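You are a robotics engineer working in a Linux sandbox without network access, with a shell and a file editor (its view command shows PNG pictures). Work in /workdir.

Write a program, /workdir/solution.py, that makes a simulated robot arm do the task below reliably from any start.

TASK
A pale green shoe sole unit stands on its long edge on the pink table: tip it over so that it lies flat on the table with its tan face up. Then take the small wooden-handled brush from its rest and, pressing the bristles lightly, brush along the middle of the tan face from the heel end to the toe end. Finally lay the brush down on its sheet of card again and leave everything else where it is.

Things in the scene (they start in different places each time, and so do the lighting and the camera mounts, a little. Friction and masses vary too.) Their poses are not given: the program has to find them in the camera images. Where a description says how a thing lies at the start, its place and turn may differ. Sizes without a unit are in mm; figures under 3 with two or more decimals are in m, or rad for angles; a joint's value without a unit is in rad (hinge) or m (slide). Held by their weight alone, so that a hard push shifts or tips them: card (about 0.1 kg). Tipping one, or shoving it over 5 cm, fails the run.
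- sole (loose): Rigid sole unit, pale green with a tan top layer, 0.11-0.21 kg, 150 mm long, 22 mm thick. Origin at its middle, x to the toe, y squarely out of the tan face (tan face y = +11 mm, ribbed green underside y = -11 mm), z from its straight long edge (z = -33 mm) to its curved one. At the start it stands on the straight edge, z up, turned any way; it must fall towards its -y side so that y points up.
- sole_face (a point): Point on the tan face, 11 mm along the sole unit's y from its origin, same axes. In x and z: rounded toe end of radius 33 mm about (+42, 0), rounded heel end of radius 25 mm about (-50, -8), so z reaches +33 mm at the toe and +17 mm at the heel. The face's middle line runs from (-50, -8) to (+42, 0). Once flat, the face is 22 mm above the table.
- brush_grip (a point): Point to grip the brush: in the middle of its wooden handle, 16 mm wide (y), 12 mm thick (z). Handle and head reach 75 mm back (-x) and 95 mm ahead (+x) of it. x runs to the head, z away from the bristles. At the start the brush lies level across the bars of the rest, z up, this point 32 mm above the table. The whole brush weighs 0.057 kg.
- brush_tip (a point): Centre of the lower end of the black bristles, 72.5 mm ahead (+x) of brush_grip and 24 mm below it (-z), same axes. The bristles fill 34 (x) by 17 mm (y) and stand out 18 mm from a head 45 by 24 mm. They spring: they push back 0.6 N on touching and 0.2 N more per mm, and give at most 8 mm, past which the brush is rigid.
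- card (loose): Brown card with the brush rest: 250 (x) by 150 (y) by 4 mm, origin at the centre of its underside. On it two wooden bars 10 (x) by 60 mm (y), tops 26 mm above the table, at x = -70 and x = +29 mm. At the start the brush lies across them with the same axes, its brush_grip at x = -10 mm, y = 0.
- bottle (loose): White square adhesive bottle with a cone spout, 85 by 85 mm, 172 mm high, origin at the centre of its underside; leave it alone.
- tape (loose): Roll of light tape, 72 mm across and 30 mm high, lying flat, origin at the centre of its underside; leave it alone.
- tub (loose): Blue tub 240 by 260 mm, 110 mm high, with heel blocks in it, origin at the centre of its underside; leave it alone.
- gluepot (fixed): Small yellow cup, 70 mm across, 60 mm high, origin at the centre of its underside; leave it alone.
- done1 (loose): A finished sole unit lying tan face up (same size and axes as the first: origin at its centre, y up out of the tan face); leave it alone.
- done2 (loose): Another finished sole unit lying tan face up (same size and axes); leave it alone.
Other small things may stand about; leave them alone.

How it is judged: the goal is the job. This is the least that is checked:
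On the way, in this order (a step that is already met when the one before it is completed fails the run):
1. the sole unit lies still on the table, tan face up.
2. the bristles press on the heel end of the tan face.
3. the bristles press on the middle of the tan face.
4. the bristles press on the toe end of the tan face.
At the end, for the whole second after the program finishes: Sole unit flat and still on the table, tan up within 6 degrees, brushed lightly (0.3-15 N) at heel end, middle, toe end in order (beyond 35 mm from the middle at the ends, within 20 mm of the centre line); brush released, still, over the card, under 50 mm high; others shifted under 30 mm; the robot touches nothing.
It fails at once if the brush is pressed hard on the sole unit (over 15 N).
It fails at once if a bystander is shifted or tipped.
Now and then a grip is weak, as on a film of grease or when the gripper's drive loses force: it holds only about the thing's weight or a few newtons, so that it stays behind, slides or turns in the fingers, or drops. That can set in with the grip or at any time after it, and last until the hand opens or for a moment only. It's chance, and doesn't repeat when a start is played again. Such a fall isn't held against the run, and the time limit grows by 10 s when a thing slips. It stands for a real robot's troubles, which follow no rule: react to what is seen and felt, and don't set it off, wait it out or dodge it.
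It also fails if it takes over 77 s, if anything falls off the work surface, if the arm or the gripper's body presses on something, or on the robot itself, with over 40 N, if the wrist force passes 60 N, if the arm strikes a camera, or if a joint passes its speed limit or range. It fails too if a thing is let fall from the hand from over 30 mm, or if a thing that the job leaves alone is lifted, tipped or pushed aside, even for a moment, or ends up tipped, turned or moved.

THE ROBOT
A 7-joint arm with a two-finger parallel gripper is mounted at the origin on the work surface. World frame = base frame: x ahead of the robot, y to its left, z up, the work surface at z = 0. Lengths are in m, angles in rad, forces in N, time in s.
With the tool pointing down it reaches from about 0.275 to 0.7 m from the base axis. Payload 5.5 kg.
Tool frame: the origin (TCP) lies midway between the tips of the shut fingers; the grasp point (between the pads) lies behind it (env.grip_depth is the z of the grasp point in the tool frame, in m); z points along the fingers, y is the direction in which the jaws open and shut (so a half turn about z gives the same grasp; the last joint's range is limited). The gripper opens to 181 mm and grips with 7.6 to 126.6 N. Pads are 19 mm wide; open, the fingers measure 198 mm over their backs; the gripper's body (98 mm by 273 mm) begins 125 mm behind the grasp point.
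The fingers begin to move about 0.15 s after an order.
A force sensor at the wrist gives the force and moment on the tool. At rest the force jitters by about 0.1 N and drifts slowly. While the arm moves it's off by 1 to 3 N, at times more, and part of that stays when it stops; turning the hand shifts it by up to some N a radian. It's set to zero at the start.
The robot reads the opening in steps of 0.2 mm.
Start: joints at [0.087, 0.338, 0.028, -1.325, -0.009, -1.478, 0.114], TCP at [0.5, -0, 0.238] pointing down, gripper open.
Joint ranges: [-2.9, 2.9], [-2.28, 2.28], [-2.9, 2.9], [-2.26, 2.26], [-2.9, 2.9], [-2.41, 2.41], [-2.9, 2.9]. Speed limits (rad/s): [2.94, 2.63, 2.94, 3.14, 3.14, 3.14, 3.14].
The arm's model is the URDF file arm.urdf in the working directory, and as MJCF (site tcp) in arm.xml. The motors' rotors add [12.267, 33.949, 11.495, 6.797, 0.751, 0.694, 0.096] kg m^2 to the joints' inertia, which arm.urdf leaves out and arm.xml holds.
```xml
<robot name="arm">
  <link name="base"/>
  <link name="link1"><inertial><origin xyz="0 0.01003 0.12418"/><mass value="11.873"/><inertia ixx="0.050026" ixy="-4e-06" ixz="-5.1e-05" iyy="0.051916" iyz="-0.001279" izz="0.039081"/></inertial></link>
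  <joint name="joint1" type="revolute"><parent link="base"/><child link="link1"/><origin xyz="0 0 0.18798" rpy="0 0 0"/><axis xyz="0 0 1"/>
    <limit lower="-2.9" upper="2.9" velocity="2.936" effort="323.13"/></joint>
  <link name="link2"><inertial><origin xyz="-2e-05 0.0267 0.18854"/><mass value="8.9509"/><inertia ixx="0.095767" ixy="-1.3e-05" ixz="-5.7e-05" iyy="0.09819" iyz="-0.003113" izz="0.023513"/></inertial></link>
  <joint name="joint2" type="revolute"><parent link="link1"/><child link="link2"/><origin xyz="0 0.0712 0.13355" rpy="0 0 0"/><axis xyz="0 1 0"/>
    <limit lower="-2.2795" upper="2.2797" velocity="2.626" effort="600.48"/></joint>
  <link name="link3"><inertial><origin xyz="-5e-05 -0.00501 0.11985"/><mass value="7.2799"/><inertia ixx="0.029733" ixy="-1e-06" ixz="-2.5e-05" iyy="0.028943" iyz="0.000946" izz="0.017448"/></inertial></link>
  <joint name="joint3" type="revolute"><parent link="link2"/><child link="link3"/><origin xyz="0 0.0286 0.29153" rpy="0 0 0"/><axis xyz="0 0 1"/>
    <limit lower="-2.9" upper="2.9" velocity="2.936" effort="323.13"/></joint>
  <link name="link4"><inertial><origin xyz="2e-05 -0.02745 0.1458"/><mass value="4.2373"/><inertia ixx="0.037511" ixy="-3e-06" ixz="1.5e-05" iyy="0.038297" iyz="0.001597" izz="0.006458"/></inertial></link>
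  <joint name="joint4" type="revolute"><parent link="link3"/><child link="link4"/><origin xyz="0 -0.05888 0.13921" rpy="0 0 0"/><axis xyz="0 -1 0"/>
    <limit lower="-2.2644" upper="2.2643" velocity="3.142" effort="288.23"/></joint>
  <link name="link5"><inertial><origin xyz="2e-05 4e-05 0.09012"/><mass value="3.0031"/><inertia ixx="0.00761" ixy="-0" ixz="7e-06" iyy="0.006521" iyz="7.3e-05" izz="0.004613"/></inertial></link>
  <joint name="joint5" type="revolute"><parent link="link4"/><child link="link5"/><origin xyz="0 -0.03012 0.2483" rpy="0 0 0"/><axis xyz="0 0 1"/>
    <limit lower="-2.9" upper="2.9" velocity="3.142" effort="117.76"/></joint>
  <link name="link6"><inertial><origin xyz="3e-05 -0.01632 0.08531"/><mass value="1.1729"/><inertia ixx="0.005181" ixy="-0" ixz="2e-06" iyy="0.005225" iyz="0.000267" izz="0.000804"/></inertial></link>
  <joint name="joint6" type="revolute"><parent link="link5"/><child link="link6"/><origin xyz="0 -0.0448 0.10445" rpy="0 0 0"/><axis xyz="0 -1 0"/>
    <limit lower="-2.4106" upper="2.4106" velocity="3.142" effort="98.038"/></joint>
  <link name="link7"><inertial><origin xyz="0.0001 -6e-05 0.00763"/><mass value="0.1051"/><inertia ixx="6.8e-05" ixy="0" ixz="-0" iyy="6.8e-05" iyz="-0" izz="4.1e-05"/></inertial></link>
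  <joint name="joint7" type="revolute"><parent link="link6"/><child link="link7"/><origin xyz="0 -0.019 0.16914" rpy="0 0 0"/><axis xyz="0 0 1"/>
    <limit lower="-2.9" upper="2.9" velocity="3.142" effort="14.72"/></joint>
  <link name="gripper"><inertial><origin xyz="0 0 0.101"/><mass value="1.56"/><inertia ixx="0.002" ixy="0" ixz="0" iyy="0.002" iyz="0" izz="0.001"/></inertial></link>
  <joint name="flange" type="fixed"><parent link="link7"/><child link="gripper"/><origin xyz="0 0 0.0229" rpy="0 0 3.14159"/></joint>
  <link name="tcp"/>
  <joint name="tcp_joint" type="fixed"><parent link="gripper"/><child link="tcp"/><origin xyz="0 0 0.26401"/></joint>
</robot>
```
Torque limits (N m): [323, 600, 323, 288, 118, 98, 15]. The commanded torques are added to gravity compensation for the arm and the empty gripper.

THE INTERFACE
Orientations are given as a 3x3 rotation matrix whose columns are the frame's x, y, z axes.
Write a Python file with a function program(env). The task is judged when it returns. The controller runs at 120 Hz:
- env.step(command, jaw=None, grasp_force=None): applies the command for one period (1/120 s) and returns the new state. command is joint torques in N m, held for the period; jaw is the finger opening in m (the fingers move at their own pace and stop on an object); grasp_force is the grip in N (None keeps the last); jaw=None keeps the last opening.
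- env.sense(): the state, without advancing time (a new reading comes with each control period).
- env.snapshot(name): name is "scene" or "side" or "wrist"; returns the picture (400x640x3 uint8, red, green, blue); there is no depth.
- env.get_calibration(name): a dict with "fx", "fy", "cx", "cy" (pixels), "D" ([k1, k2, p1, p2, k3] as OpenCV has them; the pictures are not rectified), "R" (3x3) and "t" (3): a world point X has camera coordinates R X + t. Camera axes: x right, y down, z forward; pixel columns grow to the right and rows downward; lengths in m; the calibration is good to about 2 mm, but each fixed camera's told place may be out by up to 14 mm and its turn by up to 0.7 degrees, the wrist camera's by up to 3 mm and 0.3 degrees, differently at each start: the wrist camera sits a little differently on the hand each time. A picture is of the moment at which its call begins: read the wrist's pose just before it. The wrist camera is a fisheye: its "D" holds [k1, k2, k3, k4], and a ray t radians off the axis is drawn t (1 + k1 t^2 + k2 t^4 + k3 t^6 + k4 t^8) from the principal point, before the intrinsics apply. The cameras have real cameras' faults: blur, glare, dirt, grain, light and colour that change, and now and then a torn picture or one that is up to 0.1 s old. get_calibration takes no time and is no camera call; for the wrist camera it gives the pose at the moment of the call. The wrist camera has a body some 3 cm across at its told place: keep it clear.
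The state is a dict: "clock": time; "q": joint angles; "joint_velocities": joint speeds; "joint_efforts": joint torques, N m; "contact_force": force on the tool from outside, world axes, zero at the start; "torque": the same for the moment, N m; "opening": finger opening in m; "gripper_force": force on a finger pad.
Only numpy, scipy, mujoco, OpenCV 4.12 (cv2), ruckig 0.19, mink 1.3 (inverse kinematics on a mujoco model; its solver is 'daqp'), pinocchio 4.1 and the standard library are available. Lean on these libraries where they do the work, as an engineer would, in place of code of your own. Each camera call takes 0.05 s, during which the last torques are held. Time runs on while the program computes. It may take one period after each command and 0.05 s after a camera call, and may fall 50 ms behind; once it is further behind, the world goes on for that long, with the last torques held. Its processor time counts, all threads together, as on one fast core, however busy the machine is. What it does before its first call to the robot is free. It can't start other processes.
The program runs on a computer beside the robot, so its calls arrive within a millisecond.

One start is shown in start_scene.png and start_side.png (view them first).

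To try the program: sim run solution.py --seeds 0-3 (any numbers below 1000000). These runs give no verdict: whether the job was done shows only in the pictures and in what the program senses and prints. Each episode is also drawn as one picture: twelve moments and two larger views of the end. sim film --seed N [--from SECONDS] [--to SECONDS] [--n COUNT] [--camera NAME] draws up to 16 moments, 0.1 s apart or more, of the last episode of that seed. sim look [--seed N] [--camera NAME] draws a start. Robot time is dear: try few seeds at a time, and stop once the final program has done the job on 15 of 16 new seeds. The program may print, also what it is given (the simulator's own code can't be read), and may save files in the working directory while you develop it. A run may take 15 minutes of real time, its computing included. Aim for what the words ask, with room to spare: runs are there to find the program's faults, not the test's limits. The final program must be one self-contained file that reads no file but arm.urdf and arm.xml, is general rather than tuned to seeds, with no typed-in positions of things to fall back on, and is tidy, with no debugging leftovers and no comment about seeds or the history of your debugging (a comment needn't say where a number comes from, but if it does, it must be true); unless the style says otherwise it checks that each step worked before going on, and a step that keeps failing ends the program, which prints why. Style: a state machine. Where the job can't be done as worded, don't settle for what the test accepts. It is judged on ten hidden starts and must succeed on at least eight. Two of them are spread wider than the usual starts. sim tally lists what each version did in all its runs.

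```bash
cd /workdir; ls -la; cat arm.xml; sim --help; nproc
```

View /workdir/start_scene.png

View /workdir/start_side.png

```text
total 660
drwxr-xr-x  3 agent agent   4096 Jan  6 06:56 .
drwxr-xr-x 23 root  root    4096 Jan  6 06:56 ..
-rw-r--r--  1 agent agent   3493 Jan  1  1970 arm.urdf
-rw-r--r--  1 agent agent   2426 Jan  1  1970 arm.xml
drwxr-xr-x  2 agent agent   4096 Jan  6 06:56 pics
-rw-r--r--  1 agent agent 326509 Jan  1  1970 start_scene.png
-rw-r--r--  1 agent agent 323989 Jan  1  1970 start_side.png
<mujoco model="arm">
  <compiler angle="radian" eulerseq="XYZ"/>
  <worldbody>
    <body name="link1" pos="0 0 0.18798" euler="0 0 0">
      <joint name="joint1" axis="0 0 1" range="-2.9 2.9" armature="12.3"/>
      <inertial pos="0 0.01003 0.12418" mass="11.873" fullinertia="0.050026 0.051916 0.039081 -4e-06 -5.1e-05 -0.001279"/>
      <body name="link2" pos="0 0.0712 0.13355" euler="0 0 0">
        <joint name="joint2" axis="0 1 0" range="-2.2795 2.2797" armature="33.9"/>
        <inertial pos="-2e-05 0.0267 0.18854" mass="8.9509" fullinertia="0.095767 0.09819 0.023513 -1.3e-05 -5.7e-05 -0.003113"/>
        <body name="link3" pos="0 0.0286 0.29153" euler="0 0 0">
          <joint name="joint3" axis="0 0 1" range="-2.9 2.9" armature="11.5"/>
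          <inertial pos="-5e-05 -0.00501 0.11985" mass="7.2799" fullinertia="0.029733 0.028943 0.017448 -1e-06 -2.5e-05 0.000946"/>
          <body name="link4" pos="0 -0.05888 0.13921" euler="0 0 0">
            <joint name="joint4" axis="0 -1 0" range="-2.2644 2.2643" armature="6.8"/>
            <inertial pos="2e-05 -0.02745 0.1458" mass="4.2373" fullinertia="0.037511 0.038297 0.006458 -3e-06 1.5e-05 0.001597"/>
            <body name="link5" pos="0 -0.03012 0.2483" euler="0 0 0">
              <joint name="joint5" axis="0 0 1" range="-2.9 2.9" armature="0.751"/>
              <inertial pos="2e-05 4e-05 0.09012" mass="3.0031" fullinertia="0.00761 0.006521 0.004613 -0 7e-06 7.3e-05"/>
              <body name="link6" pos="0 -0.0448 0.10445" euler="0 0 0">
                <joint name="joint6" axis="0 -1 0" range="-2.4106 2.4106" armature="0.694"/>
                <inertial pos="3e-05 -0.01632 0.08531" mass="1.1729" fullinertia="0.005181 0.005225 0.000804 -0 2e-06 0.000267"/>
                <body name="link7" pos="0 -0.019 0.16914" euler="0 0 0">
                  <joint name="joint7" axis="0 0 1" range="-2.9 2.9" armature="0.0962"/>
                  <inertial pos="0.0001 -6e-05 0.00763" mass="0.1051" fullinertia="6.8e-05 6.8e-05 4.1e-05 0 -0 -0"/>
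                  <body name="gripper" pos="0 0 0.0229" euler="0 0 3.14159">
                    <inertial pos="0 0 0.101" mass="1.56" diaginertia="0.002 0.002 0.001"/>
                    <site name="tcp" pos="0 0 0.26401"/>
                  </body>
                </body>
              </body>
            </body>
          </body>
        </body>
      </body>
    </body>
  </worldbody>
</mujoco>usage: sim [-h] {run,look,film,tally} ...

positional arguments:
  {run,look,film,tally}

options:
  -h, --help            show this help message and exit
4
```

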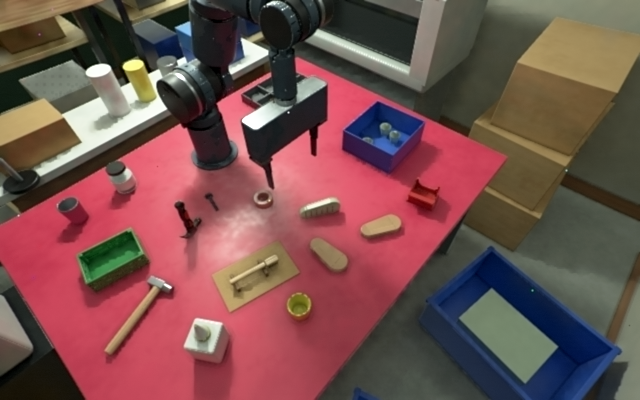

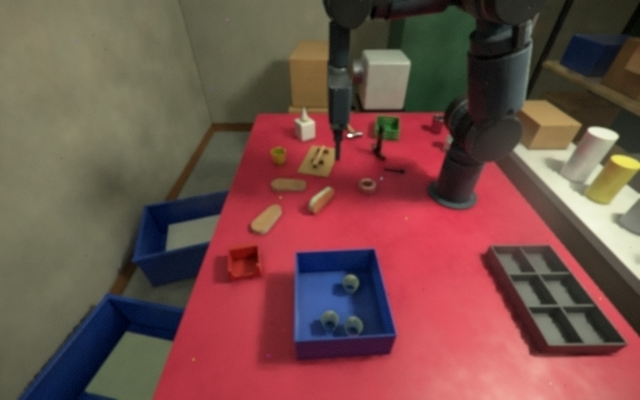

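```bash
cd /workdir; for c in run look film tally; do sim $c --help; done; ls pics; sim look --seed 1 --camera wrist; sim look --seed 1; python3 -c "import cv2,mujoco,mink,ruckig;print(mujoco.__version__)"; pip list 2>/dev/null
```

```text
usage: sim run [-h] [--seeds SEEDS] [--film] program

positional arguments:
  program

options:
  -h, --help     show this help message and exit
  --seeds SEEDS
  --film
usage: sim look [-h] [--seed SEED] [--camera CAMERA]

options:
  -h, --help       show this help message and exit
  --seed SEED
  --camera CAMERA
usage: sim film [-h] [--seed SEED] [--from START] [--to STOP] [--n N]
                [--camera CAMERA]

options:
  -h, --help       show this help message and exit
  --seed SEED
  --from START
  --to STOP
  --n N
  --camera CAMERA
usage: sim tally [-h] [program]

positional arguments:
  program

options:
  -h, --help  show this help message and exit
picture: /workdir/pics/look_1.png
picture: /workdir/pics/look_2.png
3.10.0
```

View /workdir/pics/look_1.png

View /workdir/pics/look_2.png

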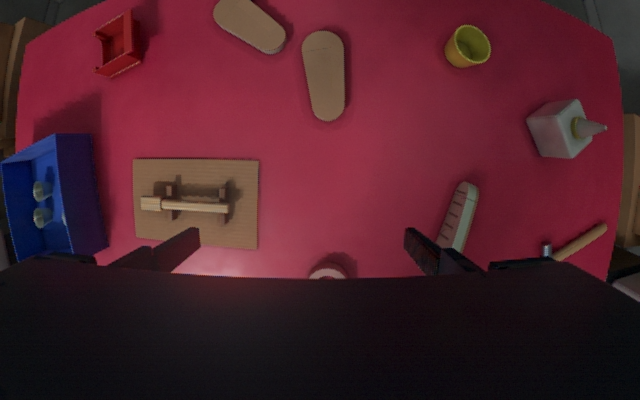

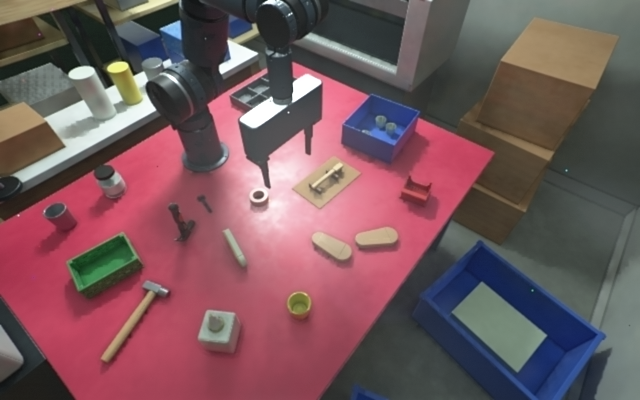

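```bash
cd /workdir; for s in 2 3 4 5 6 7 8 9 10 11 12 13; do sim look --seed $s; done; ls pics; python3 -c "
import cv2,numpy as np
im=[cv2.imread(f'pics/look_{i}.png') for i in range(3,15)]
cv2.imwrite('m.png',np.vstack([np.hstack([x[60:400,60:540] for x in im[i:i+3]]) for i in range(0,12,3)]))"
```

View /workdir/m.png

```text
picture: /workdir/pics/look_3.png
picture: /workdir/pics/look_4.png
picture: /workdir/pics/look_5.png
picture: /workdir/pics/look_6.png
picture: /workdir/pics/look_7.png
picture: /workdir/pics/look_8.png
picture: /workdir/pics/look_9.png
picture: /workdir/pics/look_10.png
picture: /workdir/pics/look_11.png
picture: /workdir/pics/look_12.png
picture: /workdir/pics/look_13.png
picture: /workdir/pics/look_14.png
look_1.png
look_10.png
look_11.png
look_12.png
look_13.png
look_14.png
look_2.png
look_3.png
look_4.png
look_5.png
look_6.png
look_7.png
look_8.png
look_9.png
```

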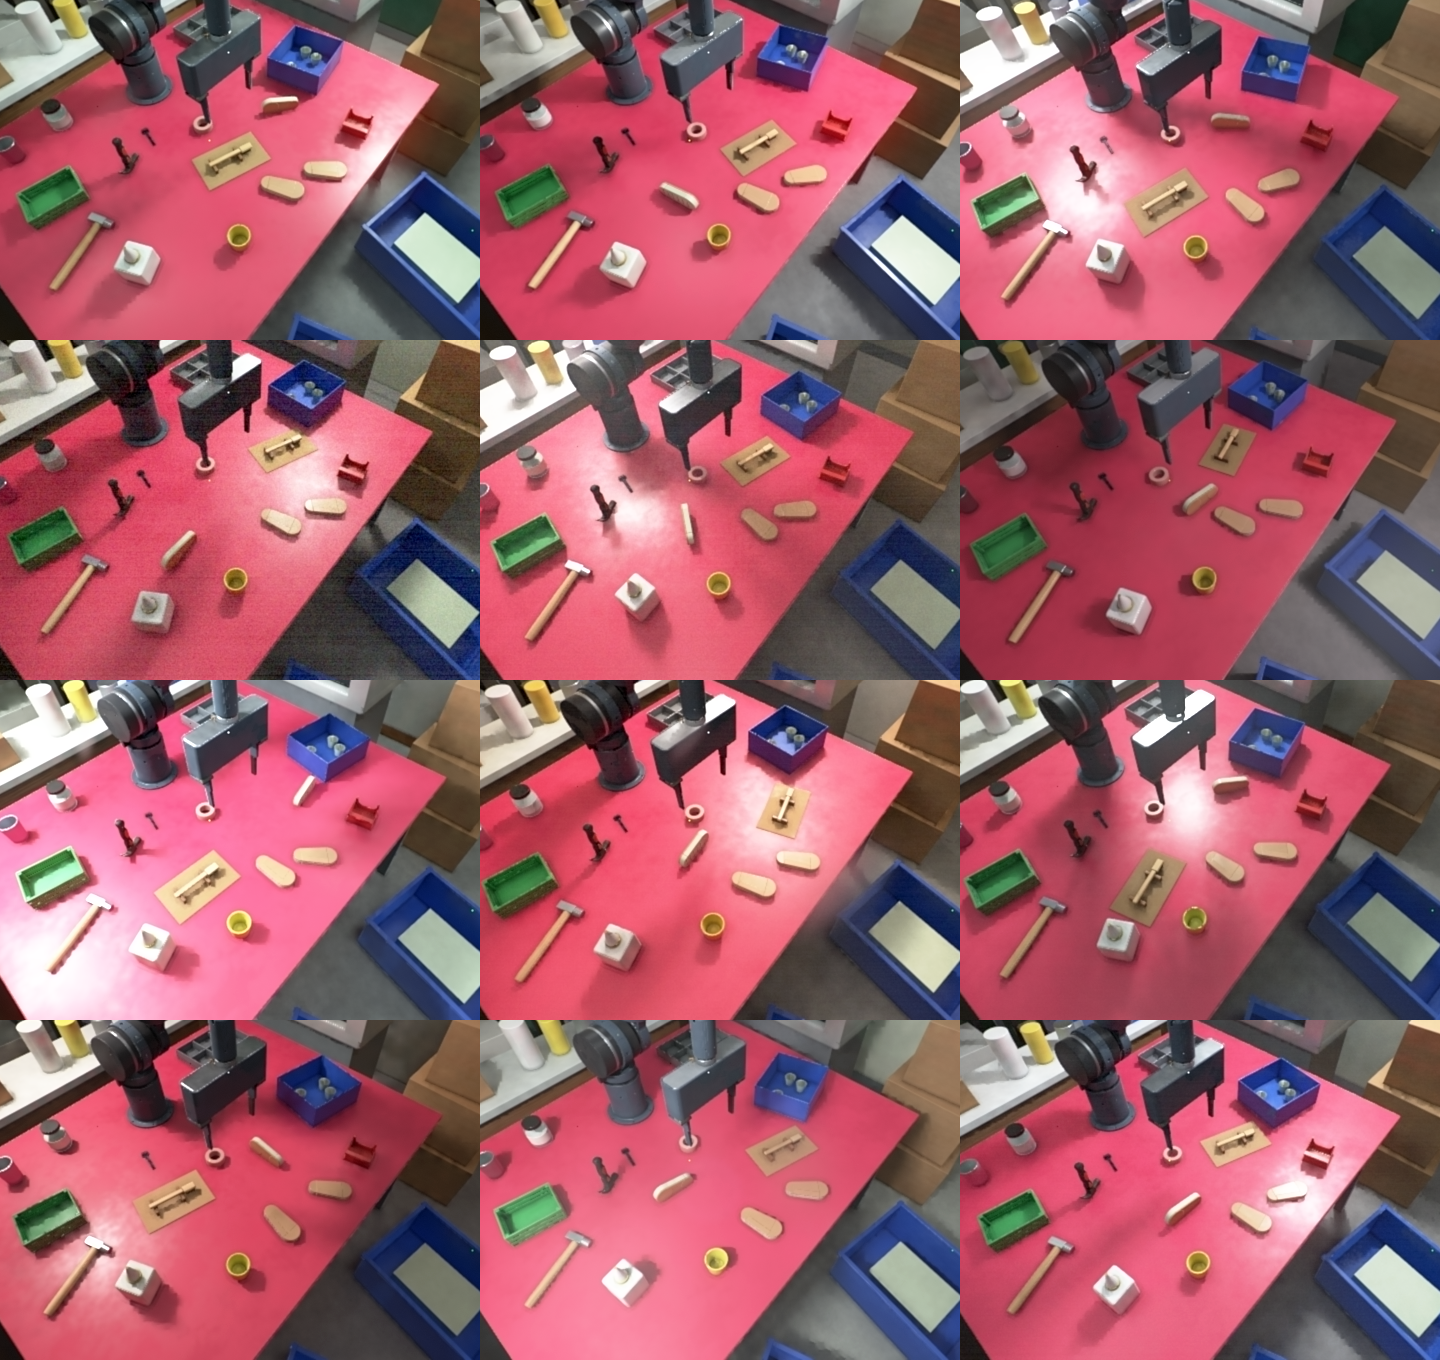

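```bash
mkdir -p /workdir/data; cd /workdir; cat > probe.py <<'E'
import numpy as np, mujoco, mink, pickle, time
from ruckig import Ruckig, InputParameter, Trajectory
from scipy.spatial.transform import Rotation as Rot
DT=1/120
def down(yaw):
    c,s=np.cos(yaw),np.sin(yaw)
    return np.array([[c,s,0],[s,-c,0],[0,0,-1.]])
class Arm:
    def __init__(s,env):
        s.env=env
        s.m=mujoco.MjModel.from_xml_path('arm.xml'); s.d=mujoco.MjData(s.m)
        s.cfg=mink.Configuration(s.m)
        s.task=mink.FrameTask('tcp','site',1.0,0.3,lm_damping=1e-3)
        s.post=mink.PostureTask(s.m,cost=np.array([0,0,1,0,0,0,0])*2e-2)
        s.post.set_target(np.zeros(7))
        s.st=env.sense(); s.q=np.array(s.st['q']); s.v=np.zeros(7); s.I=np.zeros(7)
        s.cfg.update(s.q); s.p,s.R=s.fk(s.q); s.log=[]
    def fk(s,q):
        s.d.qpos[:]=q; mujoco.mj_kinematics(s.m,s.d)
        return s.d.site_xpos[0].copy(), s.d.site_xmat[0].reshape(3,3).copy()
    def tick(s,p=None,R=None,**k):
        if p is None: v=np.zeros(7)
        else:
            s.p,s.R=p,R
            s.task.set_target(mink.SE3.from_rotation_and_translation(mink.SO3.from_matrix(R),p))
            v=mink.solve_ik(s.cfg,[s.task,s.post],DT,'daqp',damping=1e-6)
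        a=(v-s.v)/DT
        q,qd=np.array(s.st['q']),np.array(s.st['joint_velocities'])
        e=s.q-q; ed=(v+s.v)/2-qd
        s.I+=e*DT
        s.d.qpos[:]=q; s.d.qvel[:]=0; mujoco.mj_forward(s.m,s.d); g=s.d.qfrc_bias.copy()
        s.d.qvel[:]=qd; mujoco.mj_forward(s.m,s.d)
        acc=np.clip(a,-20,20)+900*e+55*ed+4000*s.I
        tau=np.zeros(7); mujoco.mj_mulM(s.m,s.d,tau,acc); tau+=s.d.qfrc_bias-g
        s.v=v; s.q=s.q+v*DT; s.cfg.update(s.q)
        s.st=s.env.step(tau,**k)
        s.log.append(dict(s.st,tau=tau,qref=s.q.copy(),pref=s.fk(s.q)[0],p=s.fk(s.st['q'])[0]))
    def move(s,p,R,v=0.4):
        p=np.array(p,float);p0,R0=s.p,s.R; w=Rot.from_matrix(R@R0.T).as_rotvec()
        L=max(np.linalg.norm(p-p0),np.linalg.norm(w)*0.25,1e-4)
        i=InputParameter(1); i.current_position=[0];i.target_position=[L];i.max_velocity=[v];i.max_acceleration=[1.0];i.max_jerk=[6]
        t=Trajectory(1); Ruckig(1).calculate(i,t)
        for k in range(1,int(t.duration/DT)+3):
            u=t.at_time(min(k*DT,t.duration))[0][0]/L
            s.tick(p0+u*(p-p0),Rot.from_rotvec(w*u).as_matrix()@R0)
    def wait(s,T,**k):
        for _ in range(int(T/DT)): s.tick(**k)
def program(env):
    a=Arm(env); print(a.p,a.R,env.grip_depth,a.st)
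    shots=[]
    def snap(n):
        c=env.get_calibration(n); st=env.sense(); im=env.snapshot(n); shots.append(dict(name=n,cal=c,im=im,tcp=a.fk(st['q']),t=st['clock'])); a.st=env.sense()
    for n in('scene','side','wrist'): snap(n); print(n,shots[-1]['cal'])
    c=shots[-1]['cal']; print('cam in tool',a.R.T@(-np.array(c['R']).T@c['t']-a.p),a.R.T@np.array(c['R']).T)
    R0=a.R
    for p,yaw in [((.38,0,.3),0),((.4,.2,.22),0),((.4,-.2,.22),0),((.45,-.15,.2),1.57),((.45,.1,.2),1.57)]:
        a.move(p,Rot.from_rotvec([0,0,yaw]).as_matrix()@R0); a.wait(.3); snap('wrist')
    q=a.st['q']; t=time.process_time()
    while time.process_time()-t<0.5: pass
    a.st=env.sense(); print('drift',np.array(a.st['q'])-q,a.st['clock'])
    a.wait(1.5,jaw=0.); snap('wrist'); snap('scene'); snap('side')
    a.move((.45,.1,.19),a.R,.02); a.wait(.5)
    pickle.dump((shots,a.log),open(f'data/p{int(time.time()*10)}.pkl','wb'))
E
sim run probe.py --seeds 6; ls data
```

```text
seed 6: ran (12.67 s, 0.29 s of it while the program computed)
  peaks (forces smoothed over 0.04 s; joint_speed as a share of its limit): {'wrist_N': 11.31, 'joint_speed': 0.47}
  printed:
    [4.99726326e-01 3.50717686e-05 2.38057310e-01] [[ 9.99999526e-01  3.99557631e-05 -9.72362111e-04]
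     [ 3.99877298e-05 -9.99999999e-01  3.28558994e-05]
     [-9.72360797e-04 -3.28947664e-05 -9.99999527e-01]] -0.0115 {'clock': 0.0, 'q': array([ 0.08678141,  0.33866036,  0.02808733, -1.32554584, -0.00922692,
           -1.47847641,  0.1140964 ]), 'joint_velocities': array([ 0.00011076, -0.00098245, -0.00059949,  0.00051824,  0.00036241,
           -0.00044439,  0.00017161]), 'joint_efforts': array([ 2.93906415e-03, -5.52384177e+01, -3.34612197e+00,  2.57179661e+01,
           -1.74540789e+00, -4.56266711e-03,  2.08938253e-03]), 'contact_force': array([0., 0., 0.]), 'torque': array([0.00603809, 0.00219732, 0.0028005 ]), 'gripper_force': 0.0, 'opening': 0.18088}
    scene {'fx': 354.90000000000003, 'fy': 354.90000000000003, 'cx': 319.5, 'cy': 199.5, 'D': array([-0.05,  0.06,  0.  ,  0.  ,  0.  ]), 'R': array([[ 0.76940959,  0.63872184,  0.00657913],
           [ 0.50461286, -0.60148129, -0.6193433 ],
           [-0.39163087,  0.47984859, -0.78509273]]), 't': array([-0.48831855, -0.19416185,  1.52407716])}
    side {'fx': 289.15555555555557, 'fy': 289.15555555555557, 'cx': 321.6333333333333, 'cy': 196.1, 'D': array([0., 0., 0., 0., 0.]), 'R': array([[-9.99872405e-01, -9.66724707e-03,  1.27168422e-02],
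           [-1.59602087e-02,  6.37837403e-01, -7.70005662e-01],
           [-6.67442625e-04, -7.70110377e-01, -6.37910309e-01]]), 't': array([0.55066709, 0.02441199, 1.24320484])}
    wrist {'fx': 299.90000000000003, 'fy': 299.96, 'cx': 322.62, 'cy': 211.208, 'D': array([-2.25e-02,  9.90e-04, -1.69e-03, -3.00e-05]), 'R': array([[ 1.11230565e-03, -9.99999006e-01, -8.66080778e-04],
           [-9.80212513e-01, -1.26173269e-03,  1.97944027e-01],
           [-1.97944923e-01,  6.28768957e-04, -9.80212942e-01]]), 't': array([-0.01815645,  0.46442454,  0.58462797])}
    cam in tool [ 0.07101567  0.01796797 -0.24312656] [[ 1.07315957e-03 -9.80404572e-01 -1.96991683e-01]
     [ 9.99999078e-01  1.21605622e-03 -6.04434121e-04]
     [ 8.32142938e-04 -1.96990853e-01  9.80404973e-01]]
    drift [-1.16785066e-05 -6.54390278e-06  5.79816375e-06 -3.74376749e-05
     -2.82602833e-06 -9.13908898e-06  3.14216174e-05] 8.6
seed 6 drawn, picture: /workdir/pics/film_1_6.png
1 run
p17992187935.pkl
```

```bash
cd /workdir; python3 -c "
import pickle,glob,cv2,numpy as np
np.set_printoptions(precision=2,suppress=True,linewidth=200)
s,l=pickle.load(open(glob.glob('data/p*')[0],'rb'))
w=[x['im'][...,::-1] for x in s if x['name']=='wrist'][1:]
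cv2.imwrite('m.png',np.vstack([np.hstack(w[i:i+2]) for i in (0,2,4)]))
for x in l[::15]: print('%.2f'%x['clock'],(x['p']-x['pref'])*1e3,x['contact_force'],x['torque'],x['tau'],round(x['opening'],4),x['gripper_force'])
"; python3 -c "import matplotlib"
```

View /workdir/m.png

```text
0.16 [ 0.    0.41 -0.  ] [ -6.92 -16.98  -6.49] [-2.17  0.66 -0.15] [ 1074.46  1566.96 -1269.01   316.7     41.9     -6.12    -4.43] 0.1809 0.0
0.28 [ 1.51 -1.94  0.45] [ 1.07 -0.13 -0.47] [ 0.01 -0.17  0.01] [   7.65 -124.37   -1.16  -33.98    5.69   -3.24   -0.42] 0.1809 0.0
0.41 [ 2.95 -2.16  0.6 ] [ 1.39 -0.36  0.01] [-0.03 -0.15  0.  ] [  17.08 -129.91   -7.76  -34.67    6.62   -5.85   -0.16] 0.1809 0.0
0.53 [ 1.68 -1.4   0.37] [1.12 0.61 0.09] [-0.   -0.07 -0.01] [ 16.1  -83.02  13.95 -27.06   6.15  -5.51   0.59] 0.1809 0.0
0.66 [ 0.77 -0.9   0.13] [ 0.39 -0.02 -1.65] [-0.    0.05 -0.01] [ 14.86 -28.29  18.95 -18.63   5.99  -4.93   0.97] 0.1809 0.0
0.78 [ 0.3  -0.43  0.04] [-3.35 -0.94  2.83] [-0.02  0.17  0.01] [ 11.36  35.49  17.78 -14.86   6.15  -3.88   0.88] 0.1809 0.0
0.91 [ 0.01 -0.17 -0.02] [-0.75  0.16  0.55] [0.02 0.17 0.01] [  9.77  42.81  17.44 -15.44   6.14  -3.47   0.85] 0.1809 0.0
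1.03 [-0.17 -0.13  0.  ] [-0.23  0.16 -0.02] [ 0.    0.04 -0.  ] [ 13.84 -11.47  17.42 -19.08   6.12  -4.04   0.87] 0.1809 0.0
1.16 [-0.19 -0.1   0.  ] [-0.09 -0.34  0.03] [ 0.01  0.01 -0.  ] [ 13.64 -28.95  18.31 -20.48   6.24  -4.36   0.88] 0.1809 0.0
1.28 [-0.16 -0.09  0.02] [ 0.13 -0.06  0.13] [-0.   -0.01 -0.01] [ 13.76 -28.    19.29 -20.06   6.27  -4.38   0.87] 0.1809 0.0
1.46 [-0.14  0.01  0.01] [-0.03  0.07  0.05] [ 0.01 -0.01  0.  ] [ 17.97 -19.14  16.12 -19.77   6.24  -4.12   0.92] 0.1809 0.0
1.58 [-1.53 -0.26  0.43] [ 0.15 -1.92  1.26] [-0.14 -0.02  0.  ] [ 43.74  41.44  19.15 -27.08   6.91   2.12   1.12] 0.1809 0.0
1.71 [-3.72 -0.85  0.52] [-1.92 -1.01  0.64] [-0.16  0.04 -0.02] [ 50.67  50.88  18.74 -26.6    7.1    6.17   1.26] 0.1809 0.0
1.83 [-2.14 -0.78  0.31] [-0.44 -2.07  0.19] [-0.15  0.03 -0.01] [ 49.09  77.24  18.86 -22.69   7.33   5.84   1.34] 0.1809 0.0
1.96 [-0.99 -0.57  0.18] [-0.85 -0.6  -1.26] [-0.04 -0.   -0.  ] [ 23.8   74.55  14.93 -16.24   7.03   5.21   1.18] 0.1809 0.0
2.08 [-0.81 -0.52 -0.27] [-0.85  1.95  0.12] [ 0.1  -0.04 -0.02] [ 3.01 48.99 12.82  6.67  6.72  4.48  0.99] 0.1809 0.0
2.21 [-1.8  -1.07 -1.54] [-0.29  1.71 -3.42] [ 0.14 -0.01 -0.01] [-8.26  7.01  9.78 23.84  6.3   3.89  0.85] 0.1809 0.0
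2.33 [-0.94 -0.5  -0.91] [ 0.25  1.79 -0.77] [ 0.17 -0.    0.  ] [ -8.21 -10.79   6.87  19.33   6.42   3.81   0.79] 0.1809 0.0
2.46 [-0.31 -0.14 -0.4 ] [-0.05  0.62 -0.04] [0.09 0.02 0.01] [ 2.92  8.46  6.31 18.38  6.83  4.15  0.81] 0.1809 0.0
2.58 [-0.    0.05 -0.16] [ 0.24 -0.17  0.34] [-0.01 -0.01  0.01] [13.19 31.58  6.1  20.61  7.22  4.36  0.84] 0.1809 0.0
2.71 [ 0.02  0.21 -0.1 ] [-0.06 -0.16 -0.39] [-0.04  0.02 -0.  ] [11.09 29.15  5.39 19.93  6.29  4.11  0.78] 0.1809 0.0
2.83 [-0.22  0.61 -0.15] [-0.07 -0.12  0.09] [-0.   -0.01  0.  ] [ 8.51 29.97  2.53 21.23  5.99  3.94  0.72] 0.1809 0.0
3.01 [-0.07  1.31 -0.1 ] [-0.76  0.77 -0.69] [0.06 0.05 0.  ] [-35.19 -61.25  -3.72  -4.25   4.78   3.49   0.17] 0.1809 0.0
3.13 [0.83 1.88 1.  ] [-0.42  3.52  1.35] [ 0.16  0.01 -0.03] [-45.03 -64.9   -6.71 -34.45   4.47   4.51  -1.34] 0.1809 0.0
3.26 [0.4  1.32 0.61] [-0.63  1.77  1.31] [ 0.14  0.01 -0.01] [-52.56 -55.22  -8.93 -28.34   3.8    4.4   -1.31] 0.1809 0.0
3.38 [0.13 0.94 0.29] [-0.92  1.01 -0.06] [ 0.09  0.01 -0.01] [-46.93 -23.38  -9.36 -21.33   3.49   4.36  -1.36] 0.1809 0.0
3.51 [0.02 0.8  0.08] [ 1.77  0.03 -2.09] [ 0.02 -0.01  0.  ] [-32.37  -3.95  -8.57 -15.5    3.18   4.44  -1.28] 0.1809 0.0
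3.63 [-0.09  0.74 -0.07] [-1.77 -0.39  1.33] [ 0.    0.01 -0.01] [-29.79  -0.64  -9.59 -13.79   2.69   4.38  -1.28] 0.1809 0.0
3.76 [-1.    0.63 -0.41] [ 0.33 -1.69  0.61] [ 0.01  0.01 -0.  ] [-27.11  78.39 -10.41  24.5    1.71   4.85  -1.26] 0.1809 0.0
3.88 [-1.09  0.8  -1.17] [-0.23  0.54 -0.14] [0.   0.01 0.01] [-24.07  67.01 -12.07  31.16   0.88   1.97  -1.24] 0.1809 0.0
4.01 [ 2.26  0.33 -0.74] [-0.16 -0.21 -0.48] [-0.09  0.01  0.01] [ -3.66  51.82 -12.55  26.96   0.46  -5.02  -1.05] 0.1809 0.0
4.13 [ 2.69 -0.05 -0.41] [-0.35 -1.43 -0.37] [-0.18  0.02 -0.02] [ 10.93  19.01 -14.62  20.48  -0.11  -4.69  -0.86] 0.1809 0.0
4.26 [ 1.53  0.2  -0.21] [-0.2  -1.38  0.46] [-0.18  0.01 -0.01] [ 13.81   1.17 -14.1   13.42  -0.74  -4.54  -0.78] 0.1809 0.0
4.38 [ 0.8   0.4  -0.14] [ 0.1  -0.58  0.34] [-0.11  0.01 -0.02] [  0.36  12.99 -16.06  15.75  -1.69  -4.44  -0.78] 0.1809 0.0
4.51 [ 0.48  0.53 -0.11] [-0.25  0.12  0.08] [ 0.01 -0.02 -0.01] [-14.16  32.72 -21.27  20.86  -2.83  -4.51  -0.84] 0.1809 0.0
4.63 [ 0.3   0.51 -0.07] [-0.3   0.08  0.04] [ 0.01  0.   -0.01] [ -8.67  32.38 -17.53  21.3   -3.48  -4.37  -0.75] 0.1809 0.0
4.76 [ 0.24  0.53 -0.09] [-0.06  0.19  0.06] [ 0.    0.   -0.01] [ -8.42  29.03 -18.35  20.36  -4.31  -4.49  -0.68] 0.1809 0.0
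4.93 [ 0.14  0.41 -0.04] [-0.03 -0.05  0.52] [-0.01  0.03 -0.03] [  5.73  35.01 -16.74  20.64  -4.87  -4.3   -1.15] 0.1809 0.0
5.06 [-0.55  0.32 -0.16] [ 0.12 -0.11  0.79] [-0.03 -0.   -0.03] [ 21.93  36.48 -14.05  21.1   -5.25  -2.82  -1.43] 0.1809 0.0
5.18 [-1.39  0.96 -0.08] [-1.27 -1.21 -0.7 ] [-0.03  0.04 -0.04] [ 18.89  40.41 -13.99  21.9   -6.18   0.5   -1.6 ] 0.1809 0.0
5.31 [-2.94  1.66 -0.03] [-0.53  0.31 -1.34] [ 0.    0.11 -0.04] [ 18.38  36.26 -13.61  21.6   -7.32   5.55  -1.64] 0.1809 0.0
5.43 [-2.2   0.68  0.04] [ 0.97  0.04 -0.55] [ 0.   -0.01 -0.03] [ 15.58  33.27 -13.25  21.6   -5.95   4.5   -1.43] 0.1809 0.0
5.56 [-1.1   0.17  0.04] [ 0.24 -1.15  1.89] [ 0.   -0.   -0.02] [ 16.23  36.37 -14.33  21.95  -5.98   4.52  -1.44] 0.1809 0.0
5.68 [-0.44  0.08  0.02] [-1.13  0.1   1.68] [-0.01  0.02 -0.01] [ 16.07  35.06 -15.25  20.94  -6.07   4.5   -1.43] 0.1809 0.0
5.81 [-0.18  0.04  0.01] [-1.92 -0.17  1.41] [ 0.01  0.01 -0.02] [ 15.97  36.   -15.43  21.08  -6.1    4.55  -1.45] 0.1809 0.0
5.93 [-0.11  0.04 -0.02] [-0.8   1.03  0.96] [ 0.02 -0.   -0.01] [ 11.6   29.77 -14.8   20.94  -6.21   4.43  -1.16] 0.1809 0.0
6.06 [-0.03  0.03 -0.03] [-1.04 -0.23  0.65] [ 0.03 -0.   -0.  ] [ 10.87  27.77 -16.04  20.    -6.21   4.37  -0.86] 0.1809 0.0
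6.18 [0.03 0.03 0.03] [-1.07 -0.17  0.54] [ 0.03 -0.02 -0.  ] [  8.9   23.49 -16.54  19.84  -6.31   4.19  -0.68] 0.1809 0.0
6.31 [ 0.03  0.02 -0.01] [-0.83 -0.23  0.03] [ 0.01  0.01 -0.  ] [ 12.08  29.57 -15.45  19.66  -6.16   4.44  -0.71] 0.1809 0.0
6.43 [ 0.01  0.05 -0.02] [-0.83 -0.3   0.2 ] [ 0.01  0.03 -0.03] [ 12.33  30.71 -15.92  20.82  -6.18   4.43  -0.78] 0.1809 0.0
6.56 [0.04 0.02 0.01] [-0.86 -0.22 -0.05] [-0.01  0.02 -0.03] [ 13.59  30.6  -16.09  20.87  -6.19   4.39  -0.67] 0.1809 0.0
6.68 [0.05 0.04 0.01] [-0.63 -0.31  0.19] [ 0.01  0.03 -0.03] [ 13.66  31.28 -15.58  21.04  -6.17   4.44  -0.56] 0.1809 0.0
6.86 [ 0.4  -0.12  0.02] [-0.4  -1.59 -0.  ] [-0.11  0.05 -0.02] [ 31.92 -48.49 -14.12  -2.52  -5.66   4.43   0.22] 0.1809 0.0
6.98 [ 1.7  -0.43  0.97] [-0.1  -2.24  0.75] [-0.19  0.01  0.  ] [ 49.32 -60.23 -13.34 -30.58  -5.22   4.53   1.33] 0.1809 0.0
7.11 [ 1.07 -0.31  0.65] [-1.79 -0.63  1.44] [-0.19  0.03 -0.03] [ 53.02 -43.62 -12.72 -24.65  -5.19   4.59   1.33] 0.1809 0.0
7.23 [ 0.47 -0.18  0.3 ] [-1.29 -1.33 -1.05] [-0.08  0.03 -0.03] [ 41.28 -16.77 -13.48 -17.64  -5.56   4.45   1.32] 0.1809 0.0
7.36 [ 0.19 -0.11  0.1 ] [-1.03  0.19  2.62] [-0.    0.05 -0.02] [ 24.63  -5.52 -15.88 -13.66  -5.73   4.36   1.22] 0.1809 0.0
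7.48 [-0.87 -0.24 -0.29] [ 1.01 -1.57 -0.53] [ 0.08  0.02 -0.03] [  2.04  64.13 -16.02  26.42  -6.42   4.33   1.04] 0.1809 0.0
7.61 [-0.56 -0.12 -0.94] [-1.4  -0.   -0.75] [ 0.17  0.05 -0.02] [-10.13  35.67 -18.    23.14  -6.57   0.76   0.88] 0.1809 0.0
7.73 [ 1.72  0.71 -0.55] [0.09 0.62 0.72] [ 0.17  0.01 -0.02] [-12.49  18.05 -19.54  17.42  -6.58  -3.47   0.78] 0.1809 0.0
7.86 [ 2.37  0.97 -0.25] [-0.51  0.92  0.07] [ 0.1   0.04 -0.02] [  0.19  23.98 -18.53  18.64  -6.25  -4.63   0.79] 0.1809 0.0
7.98 [ 1.21  0.55 -0.11] [-0.87 -0.55  0.14] [-0.01  0.03 -0.03] [ 12.12  29.73 -17.37  20.91  -6.13  -4.32   0.83] 0.1809 0.0
8.11 [ 0.55  0.31 -0.04] [-0.71 -0.19  0.34] [-0.    0.03 -0.02] [ 11.28  32.24 -17.35  20.62  -6.09  -4.39   0.76] 0.1809 0.0
8.23 [ 0.21  0.21 -0.03] [-0.67 -0.48  0.07] [-0.01  0.04 -0.01] [  9.63  33.27 -17.16  20.69  -6.05  -4.39   0.7 ] 0.1809 0.0
8.70 [ 0.1   0.14 -0.01] [-0.44 -0.26  0.26] [ 0.    0.03 -0.02] [  7.46  29.75 -18.43  20.37  -6.12  -4.56   0.62] 0.1809 0.0
8.82 [ 0.1   0.17 -0.02] [-0.62 -0.16 -0.11] [-0.01  0.01 -0.01] [  6.69  30.91 -19.29  20.24  -6.13  -4.74   0.55] 0.172 0.0
8.95 [ 0.11  0.14 -0.01] [-0.55  0.09  0.02] [-0.01  0.02 -0.02] [  3.82  30.39 -18.36  21.16  -6.12  -4.92   0.49] 0.1465 0.0
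9.07 [ 0.1   0.19 -0.02] [-0.47 -0.42  0.12] [-0.    0.02 -0.03] [  0.78  32.91 -19.44  20.63  -6.18  -5.06   0.41] 0.1195 0.0
9.20 [ 0.11  0.16 -0.02] [-0.73 -0.17 -0.07] [-0.    0.03 -0.03] [ -0.56  28.83 -18.89  21.06  -6.14  -5.24   0.34] 0.0921 0.0
9.32 [ 0.09  0.14 -0.01] [-0.57 -0.42 -0.01] [ 0.    0.03 -0.02] [ -2.58  29.32 -18.12  22.22  -6.27  -5.29   0.28] 0.0649 0.0
9.45 [-0.27  0.02 -0.  ] [-0.53 -0.07 -0.17] [ 0.    0.01 -0.03] [ -4.74  33.02 -19.82  21.57  -6.2   -4.33   0.21] 0.0377 0.0
9.57 [-0.36 -0.   -0.01] [-0.56 -0.27  0.1 ] [-0.01  0.03 -0.03] [ -7.05  28.17 -20.12  21.52  -6.24  -4.26   0.14] 0.0105 0.0
9.70 [-0.37 -0.   -0.01] [-0.36 -0.38 -0.05] [-0.    0.02 -0.02] [-10.54  26.35 -20.25  22.02  -6.37  -3.87   0.06] 0.0007 0.0
9.82 [-0.36  0.01 -0.01] [-0.44 -0.43 -0.04] [-0.    0.03 -0.02] [-10.63  25.34 -19.59  22.63  -6.22  -3.57  -0.01] 0.0005 0.0
9.95 [-0.37 -0.09 -0.03] [-0.58 -0.55 -0.05] [-0.01  0.02 -0.03] [-14.3   28.27 -16.83  22.43  -6.26  -3.25  -0.07] 0.0005 0.0
10.07 [-0.37 -0.11 -0.02] [-0.57 -0.44  0.08] [ 0.    0.02 -0.01] [-15.69  21.12 -16.08  23.21  -6.21  -2.86  -0.13] 0.0005 0.0
10.35 [-0.39 -0.16  0.66] [-0.9   0.14 -0.19] [ 0.02  0.02 -0.02] [-13.83  35.3  -14.71  -7.64  -5.94   0.86  -0.22] 0.0005 0.0
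10.47 [-1.27 -0.51  1.62] [-0.83 -0.16  0.32] [-0.03  0.04 -0.02] [-11.8   32.79 -13.36 -22.92  -5.74   5.33  -0.28] 0.0005 0.0
10.60 [-0.96 -0.42  0.94] [-0.54 -0.49  0.33] [-0. -0. -0.] [-12.99  36.34 -12.93 -20.77  -5.81   4.55  -0.36] 0.0005 0.0
10.72 [-0.45 -0.2   0.42] [-0.49 -0.56 -0.3 ] [-0.    0.01 -0.03] [-14.49  29.12 -11.09 -20.94  -5.74   4.48  -0.42] 0.0005 0.0
10.85 [-0.18 -0.12  0.16] [-0.65 -0.29  0.12] [-0.01  0.03 -0.02] [-15.48  28.4  -10.71 -19.62  -5.82   4.23  -0.49] 0.0005 0.0
10.97 [-0.04 -0.1   0.07] [-0.72 -0.45  0.36] [-0.02  0.02 -0.02] [-14.26  31.56  -9.97 -20.56  -5.72   4.48  -0.55] 0.0005 0.0
11.10 [-0.01 -0.06  0.02] [-0.64 -0.12  0.19] [-0.01  0.02 -0.04] [-16.16  31.16  -8.61 -19.93  -5.69   4.44  -0.64] 0.0005 0.0
11.22 [ 0.02 -0.13  0.02] [-0.79 -0.23  0.29] [-0.    0.03 -0.02] [-13.11  32.51  -7.33 -20.71  -5.58   4.44  -0.69] 0.0005 0.0
11.35 [ 0.   -0.13  0.  ] [-0.67 -0.26  0.1 ] [-0.01  0.03 -0.04] [-12.72  34.03  -5.92 -20.39  -5.44   4.51  -0.76] 0.0005 0.0
Traceback (most recent call last):
  File "<string>", line 1, in <module>
    import matplotlib
ModuleNotFoundError: No module named 'matplotlib'
```

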